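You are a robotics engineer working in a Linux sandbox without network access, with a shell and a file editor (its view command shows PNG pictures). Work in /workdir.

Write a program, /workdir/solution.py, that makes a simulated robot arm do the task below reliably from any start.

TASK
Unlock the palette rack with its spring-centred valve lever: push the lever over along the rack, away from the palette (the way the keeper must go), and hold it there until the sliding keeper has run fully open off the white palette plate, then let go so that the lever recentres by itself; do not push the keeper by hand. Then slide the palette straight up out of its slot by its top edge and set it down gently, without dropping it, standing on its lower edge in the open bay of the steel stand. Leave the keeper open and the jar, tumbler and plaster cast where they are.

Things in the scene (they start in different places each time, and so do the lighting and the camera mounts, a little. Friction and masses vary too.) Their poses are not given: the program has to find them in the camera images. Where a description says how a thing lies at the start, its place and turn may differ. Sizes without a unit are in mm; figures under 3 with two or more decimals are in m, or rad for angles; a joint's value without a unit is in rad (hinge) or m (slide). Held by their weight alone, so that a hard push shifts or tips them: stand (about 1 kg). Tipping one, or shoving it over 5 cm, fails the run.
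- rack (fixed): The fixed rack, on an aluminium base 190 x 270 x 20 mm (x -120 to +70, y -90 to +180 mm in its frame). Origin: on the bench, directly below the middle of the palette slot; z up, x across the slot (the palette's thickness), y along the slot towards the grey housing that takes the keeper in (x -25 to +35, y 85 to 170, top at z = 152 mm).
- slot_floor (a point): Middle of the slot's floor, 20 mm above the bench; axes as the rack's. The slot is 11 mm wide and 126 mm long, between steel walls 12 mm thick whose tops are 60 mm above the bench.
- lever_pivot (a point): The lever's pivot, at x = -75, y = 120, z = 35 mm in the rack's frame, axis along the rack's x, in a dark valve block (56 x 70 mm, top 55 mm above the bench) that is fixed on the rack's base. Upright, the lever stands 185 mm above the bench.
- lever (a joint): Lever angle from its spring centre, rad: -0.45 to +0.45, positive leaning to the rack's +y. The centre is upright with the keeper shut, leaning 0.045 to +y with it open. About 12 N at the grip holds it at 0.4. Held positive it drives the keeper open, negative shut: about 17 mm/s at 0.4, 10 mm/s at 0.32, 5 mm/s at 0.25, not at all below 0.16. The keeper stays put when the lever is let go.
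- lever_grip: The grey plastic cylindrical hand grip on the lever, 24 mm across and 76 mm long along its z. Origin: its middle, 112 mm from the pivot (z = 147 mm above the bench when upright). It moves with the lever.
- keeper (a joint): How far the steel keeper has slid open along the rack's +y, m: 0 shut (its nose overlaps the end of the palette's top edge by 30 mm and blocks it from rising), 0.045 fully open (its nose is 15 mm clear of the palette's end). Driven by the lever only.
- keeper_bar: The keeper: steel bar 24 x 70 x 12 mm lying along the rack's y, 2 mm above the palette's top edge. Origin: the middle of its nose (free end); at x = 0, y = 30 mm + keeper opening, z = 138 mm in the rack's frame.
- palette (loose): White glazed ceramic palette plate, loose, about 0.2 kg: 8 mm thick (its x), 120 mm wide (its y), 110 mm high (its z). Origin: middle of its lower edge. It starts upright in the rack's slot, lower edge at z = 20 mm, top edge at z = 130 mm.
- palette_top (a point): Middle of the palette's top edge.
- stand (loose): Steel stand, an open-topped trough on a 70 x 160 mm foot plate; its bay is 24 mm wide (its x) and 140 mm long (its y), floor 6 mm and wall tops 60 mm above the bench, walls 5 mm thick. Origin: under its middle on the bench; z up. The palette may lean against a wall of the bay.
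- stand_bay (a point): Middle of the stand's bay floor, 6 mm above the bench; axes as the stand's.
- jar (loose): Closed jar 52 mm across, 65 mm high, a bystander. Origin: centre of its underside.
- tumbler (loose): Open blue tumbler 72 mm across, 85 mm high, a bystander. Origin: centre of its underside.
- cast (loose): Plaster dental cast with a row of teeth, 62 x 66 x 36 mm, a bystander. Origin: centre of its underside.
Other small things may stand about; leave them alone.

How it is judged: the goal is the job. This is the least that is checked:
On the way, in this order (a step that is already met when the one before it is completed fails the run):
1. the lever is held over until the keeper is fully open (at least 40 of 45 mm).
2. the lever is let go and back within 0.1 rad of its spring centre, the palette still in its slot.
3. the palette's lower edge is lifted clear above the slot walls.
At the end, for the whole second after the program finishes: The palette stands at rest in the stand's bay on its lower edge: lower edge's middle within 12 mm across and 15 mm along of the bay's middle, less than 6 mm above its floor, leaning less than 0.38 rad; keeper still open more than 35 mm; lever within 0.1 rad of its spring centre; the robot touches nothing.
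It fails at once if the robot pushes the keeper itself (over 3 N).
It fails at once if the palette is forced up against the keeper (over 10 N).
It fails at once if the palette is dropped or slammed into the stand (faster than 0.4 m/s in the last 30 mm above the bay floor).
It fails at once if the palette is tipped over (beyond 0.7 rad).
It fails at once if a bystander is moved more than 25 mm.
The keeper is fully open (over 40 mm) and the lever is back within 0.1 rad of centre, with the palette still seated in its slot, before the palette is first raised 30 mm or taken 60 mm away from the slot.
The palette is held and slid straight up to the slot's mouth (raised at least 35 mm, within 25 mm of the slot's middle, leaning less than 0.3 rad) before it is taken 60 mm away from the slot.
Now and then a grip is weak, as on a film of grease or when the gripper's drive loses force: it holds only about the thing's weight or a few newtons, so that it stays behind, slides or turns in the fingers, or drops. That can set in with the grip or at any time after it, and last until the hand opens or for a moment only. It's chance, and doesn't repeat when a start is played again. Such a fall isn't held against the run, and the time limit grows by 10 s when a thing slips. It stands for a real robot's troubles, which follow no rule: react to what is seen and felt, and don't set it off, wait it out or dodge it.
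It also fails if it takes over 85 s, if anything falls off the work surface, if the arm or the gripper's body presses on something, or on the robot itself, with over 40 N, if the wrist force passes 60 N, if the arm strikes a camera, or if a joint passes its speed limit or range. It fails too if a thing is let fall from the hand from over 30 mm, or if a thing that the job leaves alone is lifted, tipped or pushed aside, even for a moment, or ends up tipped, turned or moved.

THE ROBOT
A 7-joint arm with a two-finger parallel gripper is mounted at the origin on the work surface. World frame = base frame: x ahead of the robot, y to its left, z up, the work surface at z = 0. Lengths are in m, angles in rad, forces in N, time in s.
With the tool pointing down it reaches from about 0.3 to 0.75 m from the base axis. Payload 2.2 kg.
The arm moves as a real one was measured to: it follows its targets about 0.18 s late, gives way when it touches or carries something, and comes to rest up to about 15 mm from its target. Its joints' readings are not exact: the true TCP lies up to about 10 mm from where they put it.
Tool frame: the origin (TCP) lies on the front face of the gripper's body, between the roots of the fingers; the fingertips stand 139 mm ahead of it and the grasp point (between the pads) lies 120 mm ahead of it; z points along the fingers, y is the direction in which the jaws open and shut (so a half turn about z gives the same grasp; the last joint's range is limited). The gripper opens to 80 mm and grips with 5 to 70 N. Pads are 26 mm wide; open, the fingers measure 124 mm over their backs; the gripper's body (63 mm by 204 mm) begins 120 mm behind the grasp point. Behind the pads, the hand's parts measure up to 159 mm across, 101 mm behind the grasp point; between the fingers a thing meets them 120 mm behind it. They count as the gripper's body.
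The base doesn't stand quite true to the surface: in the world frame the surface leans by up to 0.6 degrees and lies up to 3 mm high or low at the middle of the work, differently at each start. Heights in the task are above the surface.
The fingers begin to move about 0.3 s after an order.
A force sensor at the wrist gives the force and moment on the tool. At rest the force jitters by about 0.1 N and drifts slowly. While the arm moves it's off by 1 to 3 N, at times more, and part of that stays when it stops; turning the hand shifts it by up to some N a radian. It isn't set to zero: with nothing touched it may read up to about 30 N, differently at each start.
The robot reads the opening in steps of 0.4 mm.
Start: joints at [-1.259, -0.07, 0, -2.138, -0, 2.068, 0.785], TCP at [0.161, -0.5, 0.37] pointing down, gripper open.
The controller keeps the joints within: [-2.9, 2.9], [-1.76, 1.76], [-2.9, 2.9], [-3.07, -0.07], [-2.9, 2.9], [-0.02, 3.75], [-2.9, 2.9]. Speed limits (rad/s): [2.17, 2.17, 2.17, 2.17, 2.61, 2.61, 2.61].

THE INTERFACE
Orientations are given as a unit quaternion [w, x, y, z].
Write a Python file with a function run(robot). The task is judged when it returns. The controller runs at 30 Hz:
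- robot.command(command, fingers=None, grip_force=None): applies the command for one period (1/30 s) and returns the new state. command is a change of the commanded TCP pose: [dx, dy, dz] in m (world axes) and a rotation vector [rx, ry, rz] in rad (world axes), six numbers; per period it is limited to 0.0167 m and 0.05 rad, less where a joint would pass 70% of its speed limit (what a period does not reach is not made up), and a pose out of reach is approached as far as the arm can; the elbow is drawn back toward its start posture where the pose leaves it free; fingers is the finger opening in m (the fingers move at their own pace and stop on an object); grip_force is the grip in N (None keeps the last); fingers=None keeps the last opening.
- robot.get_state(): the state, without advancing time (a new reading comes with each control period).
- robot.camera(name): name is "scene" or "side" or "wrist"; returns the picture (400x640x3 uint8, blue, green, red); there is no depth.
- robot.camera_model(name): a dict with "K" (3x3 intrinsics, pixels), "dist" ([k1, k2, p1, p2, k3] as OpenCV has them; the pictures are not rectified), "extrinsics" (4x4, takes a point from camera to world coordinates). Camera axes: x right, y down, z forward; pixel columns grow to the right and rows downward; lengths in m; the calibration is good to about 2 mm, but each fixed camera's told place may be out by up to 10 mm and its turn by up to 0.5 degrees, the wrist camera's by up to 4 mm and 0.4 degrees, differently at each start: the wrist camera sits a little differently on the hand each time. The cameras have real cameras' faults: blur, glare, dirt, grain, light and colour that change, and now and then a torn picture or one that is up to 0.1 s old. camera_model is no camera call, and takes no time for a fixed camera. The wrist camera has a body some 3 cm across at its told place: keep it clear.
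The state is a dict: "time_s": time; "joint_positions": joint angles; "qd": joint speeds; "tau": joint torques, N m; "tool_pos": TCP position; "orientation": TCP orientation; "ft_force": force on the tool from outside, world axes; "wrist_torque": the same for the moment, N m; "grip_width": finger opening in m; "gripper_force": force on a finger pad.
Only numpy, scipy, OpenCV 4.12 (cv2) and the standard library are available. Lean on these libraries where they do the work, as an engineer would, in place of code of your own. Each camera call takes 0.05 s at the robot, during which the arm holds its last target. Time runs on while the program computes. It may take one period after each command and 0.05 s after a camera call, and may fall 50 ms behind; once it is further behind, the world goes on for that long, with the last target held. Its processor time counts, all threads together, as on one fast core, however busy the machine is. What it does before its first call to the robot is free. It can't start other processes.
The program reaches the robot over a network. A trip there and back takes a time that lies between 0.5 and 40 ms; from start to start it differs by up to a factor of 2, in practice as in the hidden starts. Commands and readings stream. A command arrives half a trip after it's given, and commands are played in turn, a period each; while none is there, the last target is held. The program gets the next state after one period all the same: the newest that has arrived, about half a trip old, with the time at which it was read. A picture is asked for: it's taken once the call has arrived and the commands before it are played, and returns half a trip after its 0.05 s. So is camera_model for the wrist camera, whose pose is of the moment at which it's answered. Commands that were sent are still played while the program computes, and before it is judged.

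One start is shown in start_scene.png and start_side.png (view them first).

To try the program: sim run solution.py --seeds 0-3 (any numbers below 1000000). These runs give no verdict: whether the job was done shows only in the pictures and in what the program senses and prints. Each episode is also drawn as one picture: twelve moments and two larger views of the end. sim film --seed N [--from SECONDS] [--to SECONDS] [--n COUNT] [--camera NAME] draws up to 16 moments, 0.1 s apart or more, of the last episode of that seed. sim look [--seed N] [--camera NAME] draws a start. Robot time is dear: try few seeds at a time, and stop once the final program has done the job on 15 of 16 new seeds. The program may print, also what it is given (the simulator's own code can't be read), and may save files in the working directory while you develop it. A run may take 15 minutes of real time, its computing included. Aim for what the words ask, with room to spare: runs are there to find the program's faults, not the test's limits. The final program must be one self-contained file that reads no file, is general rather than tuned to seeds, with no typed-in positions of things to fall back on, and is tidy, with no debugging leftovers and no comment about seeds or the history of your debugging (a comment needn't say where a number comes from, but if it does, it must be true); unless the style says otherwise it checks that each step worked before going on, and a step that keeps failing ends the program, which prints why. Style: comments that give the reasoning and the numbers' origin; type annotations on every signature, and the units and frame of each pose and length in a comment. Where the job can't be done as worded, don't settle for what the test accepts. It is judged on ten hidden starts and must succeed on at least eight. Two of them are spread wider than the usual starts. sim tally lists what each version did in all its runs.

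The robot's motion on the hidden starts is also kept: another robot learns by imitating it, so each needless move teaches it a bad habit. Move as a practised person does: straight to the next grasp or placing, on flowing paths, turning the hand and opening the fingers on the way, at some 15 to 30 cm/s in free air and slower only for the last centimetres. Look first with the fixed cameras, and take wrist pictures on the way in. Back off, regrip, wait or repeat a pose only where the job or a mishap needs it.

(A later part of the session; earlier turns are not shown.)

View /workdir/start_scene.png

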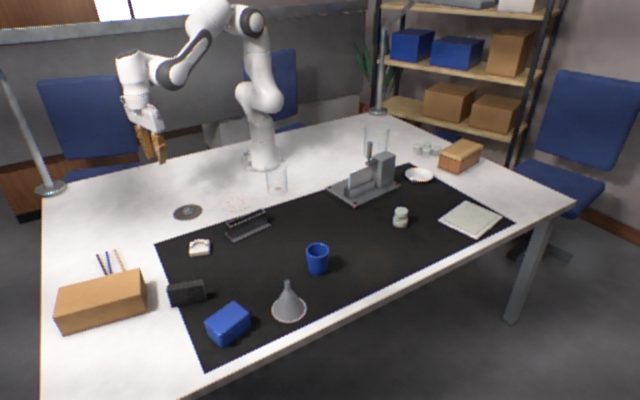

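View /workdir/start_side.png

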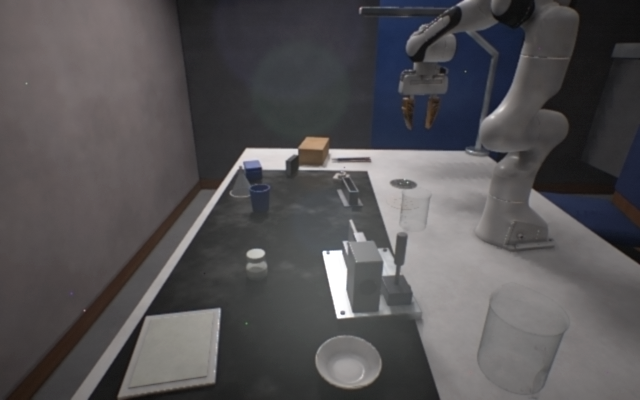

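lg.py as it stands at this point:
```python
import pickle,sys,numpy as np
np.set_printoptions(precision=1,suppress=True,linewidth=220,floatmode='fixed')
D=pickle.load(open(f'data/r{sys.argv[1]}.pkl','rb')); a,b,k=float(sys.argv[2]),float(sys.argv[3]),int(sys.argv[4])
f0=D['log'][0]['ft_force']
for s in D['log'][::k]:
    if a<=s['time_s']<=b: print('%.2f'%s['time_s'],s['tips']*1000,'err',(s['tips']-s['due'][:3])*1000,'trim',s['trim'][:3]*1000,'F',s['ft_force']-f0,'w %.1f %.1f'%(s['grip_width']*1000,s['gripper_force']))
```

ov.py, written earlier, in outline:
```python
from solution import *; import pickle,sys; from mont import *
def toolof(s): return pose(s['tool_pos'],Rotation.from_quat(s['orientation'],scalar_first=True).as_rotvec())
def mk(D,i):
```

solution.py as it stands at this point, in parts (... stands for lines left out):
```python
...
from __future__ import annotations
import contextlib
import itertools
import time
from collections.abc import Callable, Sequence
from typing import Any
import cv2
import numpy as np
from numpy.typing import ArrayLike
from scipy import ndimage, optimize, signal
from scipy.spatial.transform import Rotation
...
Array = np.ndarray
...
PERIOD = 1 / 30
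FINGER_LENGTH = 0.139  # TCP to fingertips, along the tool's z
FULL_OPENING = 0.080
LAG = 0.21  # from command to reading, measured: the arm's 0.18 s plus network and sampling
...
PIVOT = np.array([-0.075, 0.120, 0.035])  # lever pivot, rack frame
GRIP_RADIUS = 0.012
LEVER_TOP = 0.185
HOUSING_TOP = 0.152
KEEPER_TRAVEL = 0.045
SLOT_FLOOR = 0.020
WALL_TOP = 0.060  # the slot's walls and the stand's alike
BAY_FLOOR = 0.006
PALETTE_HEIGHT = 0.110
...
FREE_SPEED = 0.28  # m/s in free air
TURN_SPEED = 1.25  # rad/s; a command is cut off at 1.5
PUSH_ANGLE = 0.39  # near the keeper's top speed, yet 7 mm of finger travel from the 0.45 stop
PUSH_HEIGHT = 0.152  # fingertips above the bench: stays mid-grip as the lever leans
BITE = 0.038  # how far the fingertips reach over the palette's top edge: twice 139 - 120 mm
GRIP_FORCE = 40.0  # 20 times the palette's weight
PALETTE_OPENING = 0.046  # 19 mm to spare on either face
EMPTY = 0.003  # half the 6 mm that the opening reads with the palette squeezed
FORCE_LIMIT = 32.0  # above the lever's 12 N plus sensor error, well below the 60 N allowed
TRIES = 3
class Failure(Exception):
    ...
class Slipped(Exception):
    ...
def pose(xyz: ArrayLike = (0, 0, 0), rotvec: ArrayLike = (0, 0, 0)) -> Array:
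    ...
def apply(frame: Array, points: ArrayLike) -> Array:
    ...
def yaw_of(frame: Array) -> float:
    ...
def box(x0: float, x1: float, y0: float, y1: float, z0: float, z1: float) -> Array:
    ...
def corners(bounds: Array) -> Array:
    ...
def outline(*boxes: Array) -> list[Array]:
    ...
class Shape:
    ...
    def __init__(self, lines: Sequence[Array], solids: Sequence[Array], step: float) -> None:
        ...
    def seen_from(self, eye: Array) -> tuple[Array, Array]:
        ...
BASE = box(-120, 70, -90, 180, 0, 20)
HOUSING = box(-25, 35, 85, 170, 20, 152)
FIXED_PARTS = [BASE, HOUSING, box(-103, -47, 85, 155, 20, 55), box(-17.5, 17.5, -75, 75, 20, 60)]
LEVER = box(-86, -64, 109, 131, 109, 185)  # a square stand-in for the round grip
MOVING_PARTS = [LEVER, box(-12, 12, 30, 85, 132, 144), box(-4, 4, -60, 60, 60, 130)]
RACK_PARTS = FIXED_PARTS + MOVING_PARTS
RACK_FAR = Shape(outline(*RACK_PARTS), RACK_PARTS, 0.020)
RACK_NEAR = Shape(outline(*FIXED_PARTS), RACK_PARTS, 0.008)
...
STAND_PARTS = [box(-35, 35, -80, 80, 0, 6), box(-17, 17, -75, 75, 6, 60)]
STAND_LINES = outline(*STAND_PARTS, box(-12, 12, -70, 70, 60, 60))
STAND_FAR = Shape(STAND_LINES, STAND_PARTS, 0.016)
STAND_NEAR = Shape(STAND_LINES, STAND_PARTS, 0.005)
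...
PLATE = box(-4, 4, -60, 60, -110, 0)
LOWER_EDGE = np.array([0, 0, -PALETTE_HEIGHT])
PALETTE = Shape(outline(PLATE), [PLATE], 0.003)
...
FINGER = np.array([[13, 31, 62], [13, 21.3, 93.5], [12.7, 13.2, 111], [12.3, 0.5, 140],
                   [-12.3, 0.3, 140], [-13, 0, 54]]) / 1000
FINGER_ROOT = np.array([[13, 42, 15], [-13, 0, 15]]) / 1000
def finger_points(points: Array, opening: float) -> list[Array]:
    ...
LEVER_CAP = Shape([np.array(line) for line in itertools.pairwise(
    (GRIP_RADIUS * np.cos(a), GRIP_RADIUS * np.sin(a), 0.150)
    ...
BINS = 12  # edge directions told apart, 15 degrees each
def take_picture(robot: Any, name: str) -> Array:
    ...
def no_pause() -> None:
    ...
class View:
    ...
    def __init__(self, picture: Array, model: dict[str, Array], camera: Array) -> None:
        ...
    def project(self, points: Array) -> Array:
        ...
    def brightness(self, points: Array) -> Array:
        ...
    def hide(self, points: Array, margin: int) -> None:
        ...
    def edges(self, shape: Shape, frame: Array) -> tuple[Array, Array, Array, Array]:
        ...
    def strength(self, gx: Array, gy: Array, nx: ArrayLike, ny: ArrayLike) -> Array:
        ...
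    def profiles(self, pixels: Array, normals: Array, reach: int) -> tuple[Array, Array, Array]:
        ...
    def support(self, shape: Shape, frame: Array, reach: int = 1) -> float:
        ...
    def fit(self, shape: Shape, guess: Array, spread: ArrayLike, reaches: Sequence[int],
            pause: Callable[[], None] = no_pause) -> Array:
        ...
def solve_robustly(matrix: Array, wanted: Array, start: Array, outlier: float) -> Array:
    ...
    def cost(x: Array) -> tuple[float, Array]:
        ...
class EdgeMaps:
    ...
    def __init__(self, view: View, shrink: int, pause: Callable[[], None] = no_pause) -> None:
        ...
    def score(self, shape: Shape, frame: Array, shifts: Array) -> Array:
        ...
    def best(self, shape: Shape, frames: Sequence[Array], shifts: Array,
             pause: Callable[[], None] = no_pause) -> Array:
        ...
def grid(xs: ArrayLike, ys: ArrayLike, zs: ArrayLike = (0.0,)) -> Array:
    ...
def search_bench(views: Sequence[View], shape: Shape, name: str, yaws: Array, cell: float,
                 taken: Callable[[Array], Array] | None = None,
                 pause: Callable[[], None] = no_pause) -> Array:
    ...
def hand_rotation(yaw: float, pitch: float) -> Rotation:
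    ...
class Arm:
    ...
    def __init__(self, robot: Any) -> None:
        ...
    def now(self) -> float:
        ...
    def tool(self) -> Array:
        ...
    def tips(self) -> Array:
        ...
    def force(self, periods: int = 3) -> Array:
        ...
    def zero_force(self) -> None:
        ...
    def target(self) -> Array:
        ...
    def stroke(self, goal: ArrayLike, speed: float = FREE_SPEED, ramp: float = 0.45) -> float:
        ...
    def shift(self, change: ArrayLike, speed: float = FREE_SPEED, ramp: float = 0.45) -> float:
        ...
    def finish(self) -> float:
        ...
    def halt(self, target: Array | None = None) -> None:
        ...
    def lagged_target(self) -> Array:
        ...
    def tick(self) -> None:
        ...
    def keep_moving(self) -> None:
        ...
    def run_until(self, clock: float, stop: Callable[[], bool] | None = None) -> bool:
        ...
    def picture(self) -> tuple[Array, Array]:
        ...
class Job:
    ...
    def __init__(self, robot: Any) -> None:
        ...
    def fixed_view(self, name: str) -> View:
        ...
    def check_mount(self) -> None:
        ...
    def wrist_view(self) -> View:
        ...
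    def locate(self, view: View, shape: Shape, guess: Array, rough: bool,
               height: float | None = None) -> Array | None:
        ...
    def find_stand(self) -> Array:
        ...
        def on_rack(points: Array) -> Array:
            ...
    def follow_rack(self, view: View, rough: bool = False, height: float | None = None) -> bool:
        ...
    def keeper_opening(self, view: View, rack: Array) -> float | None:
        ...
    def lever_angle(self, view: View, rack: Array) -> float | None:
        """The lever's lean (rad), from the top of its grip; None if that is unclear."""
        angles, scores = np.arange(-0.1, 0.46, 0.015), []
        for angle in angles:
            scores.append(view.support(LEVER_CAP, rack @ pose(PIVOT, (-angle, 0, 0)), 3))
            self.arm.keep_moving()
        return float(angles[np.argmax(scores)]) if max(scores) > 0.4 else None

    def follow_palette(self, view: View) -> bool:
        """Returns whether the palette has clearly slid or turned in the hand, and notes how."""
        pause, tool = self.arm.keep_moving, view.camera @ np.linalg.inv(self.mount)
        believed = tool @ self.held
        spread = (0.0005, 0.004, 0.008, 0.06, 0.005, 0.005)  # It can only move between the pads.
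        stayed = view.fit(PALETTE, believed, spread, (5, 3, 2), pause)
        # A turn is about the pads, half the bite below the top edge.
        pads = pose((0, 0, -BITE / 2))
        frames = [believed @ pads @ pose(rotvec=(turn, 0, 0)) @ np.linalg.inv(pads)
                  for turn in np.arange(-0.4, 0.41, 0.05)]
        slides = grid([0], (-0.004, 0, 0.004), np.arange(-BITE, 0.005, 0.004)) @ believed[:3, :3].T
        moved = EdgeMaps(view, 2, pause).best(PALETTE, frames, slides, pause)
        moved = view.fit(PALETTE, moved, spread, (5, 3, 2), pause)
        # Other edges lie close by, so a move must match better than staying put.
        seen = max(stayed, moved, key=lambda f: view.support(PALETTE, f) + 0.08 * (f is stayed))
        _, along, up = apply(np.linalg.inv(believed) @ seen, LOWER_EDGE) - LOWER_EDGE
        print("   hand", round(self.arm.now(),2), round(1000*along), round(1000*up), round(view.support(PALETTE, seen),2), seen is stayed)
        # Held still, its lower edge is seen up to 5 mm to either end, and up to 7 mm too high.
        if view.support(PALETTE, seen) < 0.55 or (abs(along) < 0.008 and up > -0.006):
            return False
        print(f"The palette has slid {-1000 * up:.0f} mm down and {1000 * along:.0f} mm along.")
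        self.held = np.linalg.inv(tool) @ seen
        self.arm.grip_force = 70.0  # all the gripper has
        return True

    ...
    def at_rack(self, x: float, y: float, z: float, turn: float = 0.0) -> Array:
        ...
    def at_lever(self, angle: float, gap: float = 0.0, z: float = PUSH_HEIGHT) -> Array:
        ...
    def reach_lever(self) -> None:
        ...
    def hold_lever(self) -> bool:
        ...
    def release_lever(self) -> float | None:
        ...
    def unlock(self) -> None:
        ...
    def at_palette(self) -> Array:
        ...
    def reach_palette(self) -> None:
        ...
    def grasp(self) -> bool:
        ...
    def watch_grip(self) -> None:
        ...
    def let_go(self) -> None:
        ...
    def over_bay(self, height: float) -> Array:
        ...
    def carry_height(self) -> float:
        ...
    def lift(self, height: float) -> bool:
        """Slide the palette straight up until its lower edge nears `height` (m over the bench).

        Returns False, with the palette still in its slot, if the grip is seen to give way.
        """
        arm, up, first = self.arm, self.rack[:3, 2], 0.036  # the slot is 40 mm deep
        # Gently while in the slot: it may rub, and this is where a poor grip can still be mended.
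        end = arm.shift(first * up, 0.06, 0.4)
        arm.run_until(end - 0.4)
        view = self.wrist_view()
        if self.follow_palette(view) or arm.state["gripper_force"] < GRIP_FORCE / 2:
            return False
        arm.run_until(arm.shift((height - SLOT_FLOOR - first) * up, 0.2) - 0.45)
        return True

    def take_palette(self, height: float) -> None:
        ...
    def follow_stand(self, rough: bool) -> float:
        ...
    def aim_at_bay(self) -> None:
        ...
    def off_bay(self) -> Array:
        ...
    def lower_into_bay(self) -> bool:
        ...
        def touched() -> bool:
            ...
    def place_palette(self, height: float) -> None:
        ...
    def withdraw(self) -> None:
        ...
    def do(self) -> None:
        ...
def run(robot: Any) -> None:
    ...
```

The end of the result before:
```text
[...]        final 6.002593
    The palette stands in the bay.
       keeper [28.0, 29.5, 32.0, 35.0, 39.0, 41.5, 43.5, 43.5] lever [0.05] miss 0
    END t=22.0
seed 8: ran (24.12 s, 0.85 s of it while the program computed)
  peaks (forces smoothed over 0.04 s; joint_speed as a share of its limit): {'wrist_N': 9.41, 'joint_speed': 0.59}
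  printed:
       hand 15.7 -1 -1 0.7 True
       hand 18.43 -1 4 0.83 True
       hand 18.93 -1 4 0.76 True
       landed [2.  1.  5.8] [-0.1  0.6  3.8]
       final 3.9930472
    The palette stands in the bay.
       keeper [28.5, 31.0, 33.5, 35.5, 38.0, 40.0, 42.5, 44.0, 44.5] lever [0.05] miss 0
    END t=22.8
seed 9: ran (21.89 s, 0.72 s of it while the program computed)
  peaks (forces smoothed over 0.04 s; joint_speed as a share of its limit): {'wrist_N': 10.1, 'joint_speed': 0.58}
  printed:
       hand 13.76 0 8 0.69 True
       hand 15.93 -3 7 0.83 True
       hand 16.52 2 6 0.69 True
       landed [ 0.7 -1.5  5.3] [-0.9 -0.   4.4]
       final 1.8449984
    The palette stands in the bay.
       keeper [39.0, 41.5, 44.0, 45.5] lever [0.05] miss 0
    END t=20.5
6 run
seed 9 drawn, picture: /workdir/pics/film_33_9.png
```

```bash
cd /workdir; python3 lg.py 4 13.6 20.2 3;python3 lg.py 5 15 20.2 4; cat > fin.py <<'E'
from ov import *
ims=[]
for s in map(int,sys.argv[1:]):
    D=pickle.load(open(f'data/r{s}.pkl','rb')); st=D['ev'][-1]['stand']
    S=[p for p in D['pics'] if p['name']=='scene']
    for p in(S[0],S[-1]):
        m=D['models']['scene']; v=View(cv2.cvtColor(p['im'],6),m,m['extrinsics']); c=cv2.undistort(p['im'],m['K'],m['dist'])
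        u=v.project(apply(st,(0,0,.07))).astype(int); c=cv2.resize(c[u[1]-40:u[1]+40,u[0]-40:u[0]+40],None,fx=4,fy=4,interpolation=2)
        for q in v.project(apply(st,grid([0],np.linspace(-.04,.04,9),(.08,.09,.1)))): cv2.circle(c,((q-u+40.5)*4).astype(int).tolist(),1,(0,255,0),-1)
        ims.append(c)
cv2.imwrite('m.png',mont(ims,6))
E
python3 fin.py 4 5 6 7 8 9
```

View /workdir/m.png

```text
13.65 [555.7 270.7 119.8] err [-1.2  1.5 -1.1] trim [-2.8  3.3 -4.5] F [ 6.6  2.9 -0.9] w 45.9 0.0
13.75 [556.1 269.9 108.1] err [-0.8  0.7 -2.2] trim [-2.5  2.9 -4.1] F [ 6.9  1.4 -0.6] w 45.9 0.0
13.85 [556.4 269.5 100.8] err [-0.5  0.3 -3.0] trim [-2.3  2.8 -3.3] F [ 7.7  2.1 -0.7] w 45.9 0.0
13.95 [556.5 269.8  98.2] err [-0.4  0.6 -3.0] trim [-2.1  2.7 -2.4] F [ 7.5  2.4 -0.6] w 45.9 0.0
14.05 [556.6 270.6  98.3] err [-0.3  1.4 -2.6] trim [-2.0  2.4 -1.5] F [ 7.5  2.7 -0.0] w 45.5 0.0
14.15 [556.5 271.2  98.3] err [-0.4  2.0 -2.6] trim [-1.9  1.9 -0.7] F [7.7 2.7 0.4] w 38.2 0.0
14.25 [556.5 271.3  98.2] err [-0.5  2.1 -2.6] trim [-1.8  1.3  0.0] F [7.6 2.5 0.1] w 28.6 0.0
14.35 [556.6 270.9  98.2] err [-0.3  1.7 -2.7] trim [-1.7  0.7  0.8] F [7.3 2.5 0.1] w 18.7 0.0
14.45 [556.9 270.3  98.3] err [-0.0  1.1 -2.6] trim [-1.6  0.3  1.6] F [7.0 2.4 0.6] w 8.8 0.7
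14.55 [557.1 270.1  98.3] err [ 0.2  0.9 -2.5] trim [-1.6 -0.0  2.4] F [ 7.3  2.8 -0.3] w 6.2 40.0
14.65 [557.1 270.1  98.4] err [ 0.2  1.0 -2.5] trim [-1.7 -0.3  3.2] F [ 7.2  2.5 -0.7] w 6.2 40.0
14.75 [557.1 270.1  98.4] err [ 0.2  0.9 -2.5] trim [-1.7 -0.6  3.9] F [ 7.4  2.6 -1.3] w 7.0 20.2
14.85 [557.1 270.1  98.5] err [ 0.2  0.9 -2.6] trim [-1.8 -0.9  4.7] F [ 7.4  2.2 -1.7] w 7.0 19.9
14.95 [557.6 270.2  99.6] err [ 0.7  1.0 -3.2] trim [-1.9 -1.2  5.5] F [ 7.1  2.5 -2.0] w 7.0 19.9
15.05 [558.3 270.3 102.7] err [ 1.4  1.1 -4.0] trim [-2.2 -1.5  6.6] F [ 7.2  2.3 -2.2] w 7.0 19.9
15.15 [558.0 270.0 108.1] err [ 1.1  0.8 -4.2] trim [-2.6 -1.8  7.8] F [ 7.9  2.9 -3.1] w 7.0 19.9
15.32 [556.0 268.6 120.4] err [-0.8 -0.6 -1.9] trim [-2.7 -1.9  8.9] F [ 8.4  2.5 -2.0] w 6.2 19.9
15.42 [555.0 268.0 127.1] err [-1.8 -1.2  0.2] trim [-2.4 -1.7  9.3] F [ 7.7  2.2 -0.7] w 5.5 19.9
15.52 [554.7 267.8 132.0] err [-2.1 -1.4  1.9] trim [-1.8 -1.3  8.9] F [ 7.2  2.0 -1.7] w 4.8 19.9
15.62 [554.9 267.8 134.7] err [-1.9 -1.4  0.8] trim [-1.2 -0.9  8.4] F [ 7.2  2.4 -1.1] w 3.7 19.9
15.72 [554.9 267.8 135.1] err [-1.9 -1.4  1.8] trim [-0.6 -0.5  8.2] F [ 7.4  2.5 -0.9] w 2.9 19.9
15.82 [554.8 267.8 134.9] err [-2.0 -1.4  6.4] trim [-0.1 -0.0  7.3] F [7.3 2.6 1.7] w 3.3 19.9
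15.92 [554.5 267.6 133.8] err [-2.3 -1.5 11.3] trim [0.5 0.4 4.8] F [7.8 2.4 2.3] w 3.7 19.9
16.02 [554.3 267.5 129.5] err [-2.5 -1.7 13.0] trim [1.3 0.9 1.2] F [6.6 1.4 2.1] w 5.1 19.9
16.12 [555.3 267.9 121.2] err [-1.6 -1.3 10.8] trim [ 2.0  1.3 -2.6] F [8.0 2.4 1.8] w 5.9 19.9
16.22 [556.4 268.5 110.4] err [-0.5 -0.7  5.8] trim [ 2.3  1.7 -5.4] F [6.9 2.4 1.5] w 6.6 19.9
16.32 [556.9 269.2 100.2] err [-0.0  0.0  0.1] trim [ 2.4  1.8 -6.5] F [6.9 2.2 0.9] w 7.0 19.9
16.42 [557.1 269.9  94.2] err [ 0.2  0.7 -4.3] trim [ 2.4  1.7 -6.1] F [6.4 2.9 1.1] w 7.0 19.9
16.52 [557.4 270.2  93.1] err [ 0.5  1.0 -5.2] trim [ 2.3  1.5 -4.6] F [ 7.4  2.5 -1.2] w 7.0 19.9
16.62 [558.4 270.1  93.3] err [ 1.4  0.9 -5.0] trim [ 2.1  1.2 -3.1] F [ 7.9  2.1 -2.1] w 7.0 19.9
16.72 [559.1 270.1  93.5] err [ 2.2  0.9 -4.8] trim [ 1.6  1.0 -1.6] F [ 7.6  2.5 -0.3] w 11.7 0.0
16.82 [560.2 270.2  93.9] err [ 3.3  1.0 -4.4] trim [ 0.8  0.7 -0.2] F [7.3 2.5 0.4] w 21.3 0.0
16.92 [560.7 270.3  94.8] err [ 3.8  1.1 -3.5] trim [-0.2  0.4  1.0] F [7.6 2.2 0.1] w 31.2 0.0
17.02 [561.1 270.5  96.1] err [ 4.2  1.3 -2.2] trim [-1.4  0.0  2.0] F [8.0 2.4 0.1] w 41.1 0.0
17.12 [561.4 270.9  97.5] err [ 4.5  1.7 -0.9] trim [-2.7 -0.4  2.5] F [6.8 2.3 0.2] w 45.5 0.0
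17.22 [561.2 271.0  98.3] err [ 4.3  1.8 -0.2] trim [-4.0 -1.0  2.7] F [7.4 2.4 0.5] w 45.9 0.0
17.32 [560.4 270.7  98.6] err [ 3.5  1.5 -0.2] trim [-5.2 -1.5  2.7] F [7.3 2.7 0.6] w 45.9 0.0
17.42 [559.5 270.2  98.8] err [ 2.6  1.0 -0.5] trim [-6.2 -1.9  2.8] F [7.6 2.2 0.1] w 45.9 0.0
17.52 [558.9 269.8  99.1] err [ 2.0  0.6 -0.8] trim [-6.9 -2.2  3.0] F [7.4 2.7 0.1] w 45.9 0.0
17.62 [558.6 269.5  99.6] err [ 1.7  0.3 -0.7] trim [-7.4 -2.3  3.2] F [7.6 2.3 0.2] w 45.9 0.0
17.72 [558.5 269.5 100.3] err [ 1.6  0.3 -0.4] trim [-7.9 -2.4  3.4] F [7.8 2.7 0.3] w 45.9 0.0
17.82 [558.4 269.5 100.7] err [ 1.5  0.3 -0.2] trim [-8.4 -2.5  3.5] F [7.6 2.4 0.2] w 45.9 0.0
17.92 [558.2 269.4 100.9] err [ 1.3  0.2 -0.0] trim [-8.9 -2.6  3.5] F [7.5 2.7 0.1] w 45.9 0.0
18.02 [557.7 269.2 100.8] err [ 0.8  0.0 -0.1] trim [-9.2 -2.6  3.5] F [7.6 2.8 0.1] w 41.1 0.0
18.12 [557.4 269.0 100.6] err [ 0.4 -0.2 -0.2] trim [-9.4 -2.6  3.6] F [8.0 2.5 0.1] w 31.9 0.0
18.22 [557.1 268.9 100.6] err [ 0.2 -0.3 -0.3] trim [-9.5 -2.5  3.7] F [ 7.7  2.2 -0.1] w 22.0 0.0
18.32 [557.0 268.8 100.6] err [ 0.0 -0.4 -0.3] trim [-9.5 -2.4  3.8] F [ 7.5  2.3 -0.1] w 12.1 0.0
18.42 [556.9 268.7 100.6] err [-0.0 -0.5 -0.3] trim [-9.5 -2.3  3.8] F [ 7.8  2.3 -0.2] w 6.2 40.0
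18.52 [556.9 268.7 100.6] err [-0.0 -0.5 -0.3] trim [-9.5 -2.1  3.9] F [ 7.8  2.3 -0.2] w 6.2 40.0
18.62 [556.9 268.7 100.6] err [-0.0 -0.5 -0.3] trim [-9.5 -2.0  4.0] F [ 7.9  2.3 -0.3] w 6.2 40.0
18.72 [556.9 268.7 100.6] err [-0.0 -0.5 -0.4] trim [-9.5 -1.8  4.1] F [ 7.9  2.5 -0.7] w 6.2 40.0
18.82 [556.6 268.6 100.7] err [-0.4 -0.6 -1.3] trim [-9.5 -1.7  4.3] F [ 7.5  2.5 -2.3] w 6.2 40.0
18.92 [555.5 268.0 101.3] err [-1.4 -1.2 -3.9] trim [-9.3 -1.5  4.9] F [ 7.4  2.3 -2.7] w 6.2 40.0
19.02 [554.8 267.5 104.3] err [-2.1 -1.7 -6.1] trim [-8.8 -1.0  6.3] F [ 7.9  2.6 -2.7] w 6.2 40.0
19.18 [554.3 266.8 115.5] err [-2.5 -2.4 -4.8] trim [-8.1 -0.5  8.1] F [ 8.2  2.8 -2.7] w 6.2 40.0
19.28 [554.0 266.6 123.0] err [-2.8 -2.6 -1.9] trim [-7.3  0.3  9.4] F [ 7.9  2.3 -2.4] w 6.2 40.0
19.38 [553.9 266.5 129.0] err [-2.9 -2.6  0.8] trim [-6.5  1.1  9.4] F [ 7.6  2.6 -1.9] w 6.2 40.0
19.48 [554.0 266.6 134.3] err [-2.7 -2.6  0.5] trim [-5.6  1.9  9.2] F [ 7.5  2.3 -2.7] w 6.2 40.0
19.58 [554.3 266.8 140.0] err [-2.5 -2.4 -1.2] trim [-4.8  2.6  9.2] F [ 7.0  2.0 -2.6] w 6.2 40.0
19.68 [554.6 267.0 149.2] err [-2.0 -2.2 -3.8] trim [-4.1  3.4  9.8] F [ 7.6  1.8 -2.7] w 6.2 40.0
19.78 [555.6 267.6 164.3] err [-1.0 -1.6 -5.8] trim [-3.6  4.0 11.2] F [ 6.6  3.2 -4.2] w 6.2 40.0
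19.88 [556.7 268.3 184.9] err [ 0.2 -0.9 -5.0] trim [-3.4  4.4 12.9] F [ 8.9  1.1 -3.0] w 6.2 40.0
19.98 [557.0 268.7 208.7] err [ 0.6 -0.5 -1.2] trim [-3.5  4.6 14.1] F [ 8.1  2.1 -1.9] w 6.2 40.0
20.08 [556.4 268.7 232.5] err [ 0.1 -0.5  2.6] trim [-3.7  4.7 14.0] F [ 8.0  2.2 -2.3] w 6.2 40.0
20.18 [555.3 268.3 253.6] err [-1.0 -0.8  4.2] trim [-3.6  4.9 13.1] F [ 8.5  2.3 -0.5] w 6.2 40.0
15.01 [ 588.6 -207.3  269.6] err [10.0  1.6  0.8] trim [-8.6  4.0  5.3] F [ 2.7 -4.4 -1.2] w 6.2 40.0
15.14 [ 585.1 -165.2  270.8] err [6.2 6.3 2.1] trim [-12.1   2.5   4.8] F [ 1.3 -4.9 -2.3] w 6.2 40.0
15.28 [ 579.2 -128.8  271.8] err [0.1 5.4 3.3] trim [-13.7  -0.1   3.8] F [-0.8 -7.8 -3.0] w 6.2 40.0
15.41 [574.9 -94.9 270.8] err [-4.5  2.0  2.5] trim [-13.0  -1.7   2.5] F [ 0.3 -6.9 -2.3] w 6.2 40.0
15.54 [573.9 -59.3 268.2] err [-5.7  0.2  0.1] trim [-10.9  -2.2   1.8] F [-1.0 -5.6 -3.4] w 6.2 40.0
15.68 [575.1 -21.7 266.1] err [-4.8  0.5 -1.8] trim [-8.7 -2.2  2.1] F [ 1.1 -8.8 -2.9] w 6.2 40.0
15.81 [575.5  16.3 265.9] err [-4.6  1.2 -1.8] trim [-6.8 -2.6  2.9] F [ 1.5 -7.5 -2.7] w 6.2 40.0
15.94 [573.8  52.6 266.2] err [-6.6  0.3 -1.4] trim [-4.8 -3.0  3.6] F [ 0.0 -6.0 -2.2] w 6.2 40.0
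16.14 [569.7  94.8 266.5] err [-11.0  -1.0  -0.4] trim [-1.5 -2.9  4.0] F [ 0.1 -5.0 -1.4] w 6.2 40.0
16.27 [570.0 106.8 265.8] err [-10.8   1.9   0.4] trim [ 3.0 -2.5  3.9] F [ 0.6 -6.0 -1.6] w 6.2 40.0
16.41 [574.0 110.1 260.4] err [-6.8 -0.8  2.1] trim [ 6.8 -2.9  3.5] F [ 0.2 -6.5 -0.4] w 6.2 40.0
16.54 [579.7 109.2 247.7] err [-1.7 -1.9  3.3] trim [ 8.8 -2.4  2.5] F [ 0.6 -6.1 -2.1] w 6.2 40.0
16.73 [589.5 107.9 222.1] err [ 4.0 -1.1  2.6] trim [ 8.6 -1.6  1.2] F [ 1.1 -6.1 -2.0] w 6.2 40.0
16.87 [593.2 108.6 205.6] err [ 6.4  0.2 -2.8] trim [ 6.6 -1.4  0.3] F [ 0.3 -6.6 -2.3] w 6.2 40.0
17.00 [593.2 109.4 191.2] err [ 6.0  1.1 -1.1] trim [ 4.0 -1.7  1.4] F [ 1.6 -5.7 -0.2] w 6.2 40.0
17.13 [590.7 110.5 177.2] err [3.4 1.1 1.8] trim [ 2.0 -2.1  1.4] F [ 0.6 -7.0 -1.3] w 6.2 40.0
17.27 [588.1 111.9 163.9] err [0.6 0.4 2.1] trim [ 1.1 -2.5  0.5] F [ 1.4 -6.2 -0.5] w 6.2 40.0
17.40 [586.7 112.8 153.9] err [-0.8  0.2 -0.6] trim [ 1.1 -2.6  0.0] F [-0.5 -5.6 -1.6] w 6.2 40.0
17.53 [587.0 112.6 148.1] err [-0.6  0.0 -1.8] trim [ 1.4 -2.7  0.6] F [ 0.1 -6.2 -1.7] w 6.2 40.0
17.67 [587.7 112.1 142.7] err [ 0.1 -0.5  1.2] trim [ 1.6 -2.6  0.9] F [-0.3 -6.5 -1.9] w 6.2 40.0
17.80 [587.8 112.0 133.2] err [ 0.2 -0.5  3.5] trim [ 1.5 -2.4 -0.0] F [ 0.0 -5.8 -1.9] w 6.2 40.0
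17.93 [587.3 112.4 119.7] err [-0.3 -0.2  2.0] trim [ 1.5 -2.2 -1.3] F [ 0.4 -7.6 -1.9] w 6.2 40.0
18.07 [587.1 112.6 105.0] err [-0.5  0.0 -0.7] trim [ 1.6 -2.2 -1.7] F [ 1.1 -6.3 -1.6] w 6.2 40.0
18.20 [587.3 112.6  92.4] err [-0.3  0.0 -2.1] trim [ 1.8 -2.2 -1.1] F [-0.0 -6.5 -1.2] w 6.2 40.0
18.33 [587.7 112.5  84.2] err [ 0.1 -0.0 -2.4] trim [ 1.9 -2.2 -0.2] F [-0.4 -5.7 -2.2] w 6.2 40.0
18.47 [588.2 112.4  80.5] err [ 0.6 -0.1 -1.6] trim [ 1.7 -2.2  0.7] F [ 1.0 -6.3 -2.1] w 6.2 40.0
18.60 [588.6 112.3  79.5] err [ 1.1 -0.2  1.4] trim [ 1.4 -2.2  0.9] F [ 0.2 -6.3  0.3] w 6.2 40.0
18.73 [589.0 112.1  79.1] err [ 1.5 -0.4  4.9] trim [ 0.9 -2.1 -0.2] F [-0.7 -7.0  3.3] w 6.2 40.0
18.87 [589.6 112.0  78.9] err [ 2.0 -0.5  8.8] trim [ 0.8 -2.0 -0.6] F [-0.9 -6.4  6.2] w 6.2 40.0
19.00 [589.6 112.0  79.0] err [ 2.0 -0.5  0.0] trim [ 0.8 -2.0 -0.6] F [-0.8 -6.4  4.6] w 6.2 40.0
19.13 [589.6 112.0  79.0] err [ 2.1 -0.6  0.1] trim [ 0.8 -2.0 -0.6] F [ 0.2 -6.0  0.5] w 8.4 0.0
19.27 [589.8 111.0  78.9] err [ 2.2 -1.5 -0.0] trim [ 0.8 -2.0 -0.6] F [ 0.3 -6.3  0.1] w 20.2 0.0
19.40 [589.9 109.9  78.9] err [ 2.4 -2.6 -0.1] trim [ 0.1 -1.4 -0.6] F [ 0.0 -6.2  0.2] w 33.4 0.0
19.53 [590.0 109.7  78.8] err [ 2.4 -2.8 -0.2] trim [-0.8 -0.3 -0.6] F [ 0.6 -6.4  0.0] w 44.4 0.0
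19.67 [589.5 110.3  79.0] err [ 1.9 -2.3 -3.4] trim [-1.8  0.8 -0.2] F [ 0.5 -5.5 -0.8] w 45.9 0.0
19.80 [588.0 110.7  84.4] err [ 0.4 -1.8 -9.0] trim [-2.3  1.6  2.1] F [ 1.0 -5.2 -1.2] w 45.9 0.0
19.93 [588.2 111.1 102.6] err [ 0.6 -1.5 -9.5] trim [-2.4  2.3  6.0] F [ 1.8 -7.0 -1.3] w 45.9 0.0
20.07 [589.2 111.4 129.8] err [ 1.6 -1.1 -3.2] trim [-2.9  2.8  9.0] F [-1.0 -7.1  0.2] w 45.9 0.0
20.20 [588.4 111.9 154.0] err [ 0.9 -0.6  4.7] trim [-3.5  3.2  9.0] F [ 0.1 -6.6  1.0] w 45.9 0.0
```

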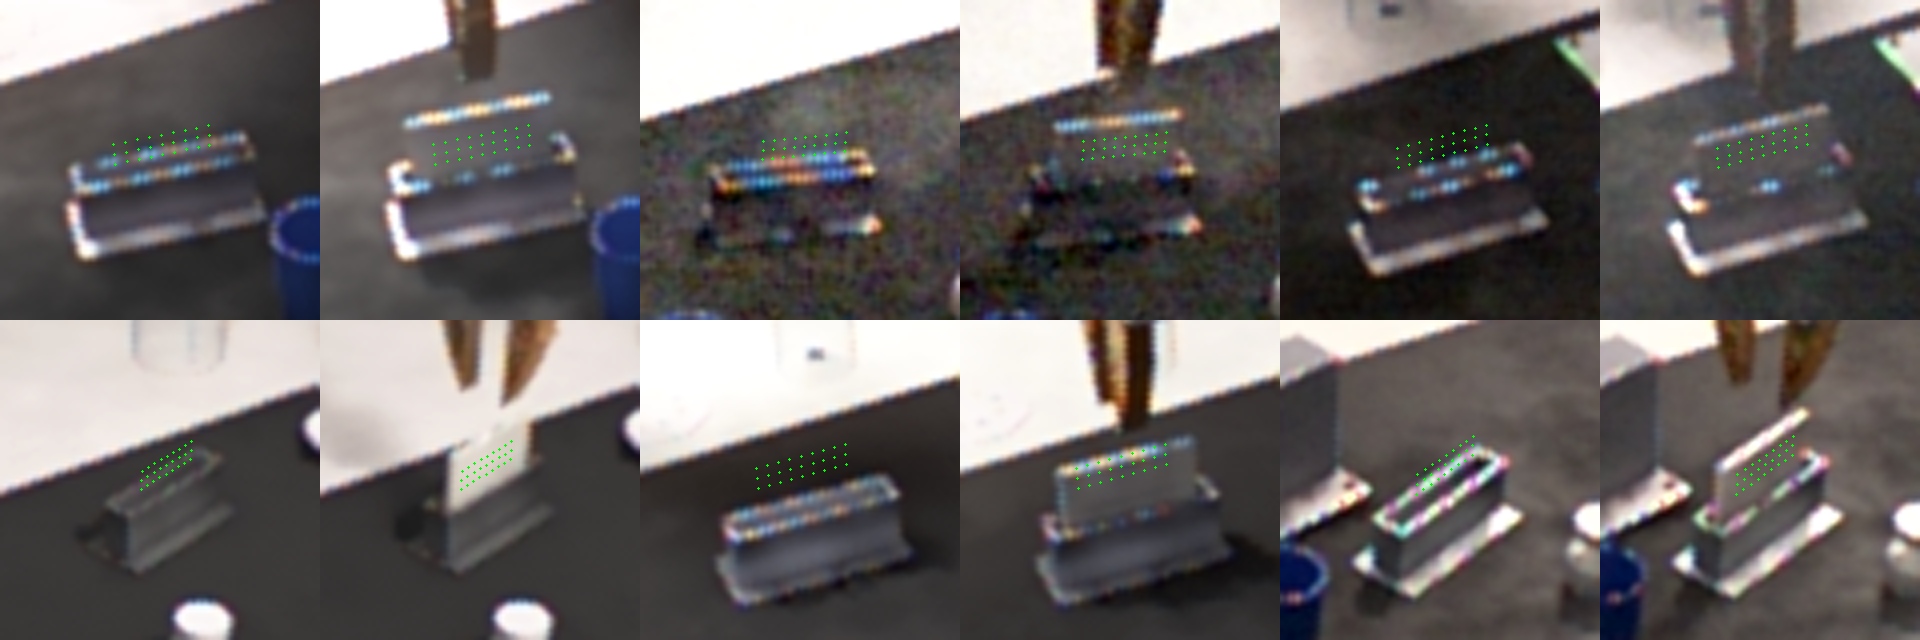

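```bash
cd /workdir; cat > t7.py <<'E'
from ov import *
np.set_printoptions(precision=2,suppress=True,linewidth=250)
D=pickle.load(open('data/r4.pkl','rb')); ims=[]
for e in D['ev']:
    if e['name']=='follow_palette':
        v,T=mk(D,e['pic']); B=T@e['held']; print(e['t'],apply(np.linalg.inv(e['rack'])@B,(0,0,0)))
        raw=v.col.copy()
        for dz in np.arange(.008,-.03,-.004):
            f=v.fit(PALETTE,B@pose((0,0,dz)),(0.0005, 0.004, 0.008, 0.06, 0.005, 0.005),(5,3,2)); print('  %.0f'%(dz*1000),(np.linalg.inv(B)@f)[:3,3]*1000,'%.2f %.2f'%(v.support(PALETTE,f),v.support(PALETTE,B@pose((0,0,dz)))))
        c=cv2.resize(v.col[100:300,220:370],None,fx=4,fy=4,interpolation=2)
        for q in v.edges(PALETTE,B)[1]: cv2.circle(c,((q-(220,100)+.5)*4).astype(int).tolist(),1,(0,0,255),-1)
        ims.append(c)
cv2.imwrite('m.png',np.hstack(ims[:3]))
E
python3 t7.py | head -24
```

View /workdir/m.png

```text
15.3167 [ 0.   -0.    0.15]
  8 [0.16 0.87 5.41] 0.67 0.66
  4 [0.08 0.8  4.47] 0.67 0.67
  0 [ 0.01  0.42 -2.31] 0.71 0.70
  -4 [-0.09  0.33 -3.15] 0.70 0.69
  -8 [  0.11   0.5  -11.39] 0.73 0.73
  -12 [  0.12  -0.13 -12.16] 0.71 0.71
  -16 [  0.06  -0.18 -13.67] 0.71 0.72
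  -20 [  0.01  -0.41 -16.68] 0.72 0.69
  -24 [ -0.    -0.73 -22.96] 0.66 0.67
  -28 [ -0.    -1.15 -26.89] 0.65 0.61
19.1833 [-0.   -0.    0.14]
  8 [ 0.21 -0.42  5.35] 0.72 0.73
  4 [ 0.12 -0.54  3.2 ] 0.69 0.74
  0 [ 0.03 -0.65  1.63] 0.69 0.73
  -4 [ 0.01 -0.99 -5.57] 0.75 0.75
  -8 [-0.04 -1.09 -7.98] 0.75 0.74
  -12 [-0.12 -1.16 -8.8 ] 0.75 0.72
  -16 [ -0.18  -1.28 -11.14] 0.75 0.67
  -20 [ -0.24  -1.5  -12.87] 0.74 0.65
  -24 [ -0.1   -1.07 -23.88] 0.66 0.64
  -28 [ -0.05  -1.22 -28.23] 0.66 0.63
22.1833 [ 0.15 -0.41  0.31]
  8 [ 0.18 -0.6   5.7 ] 0.82 0.82
```

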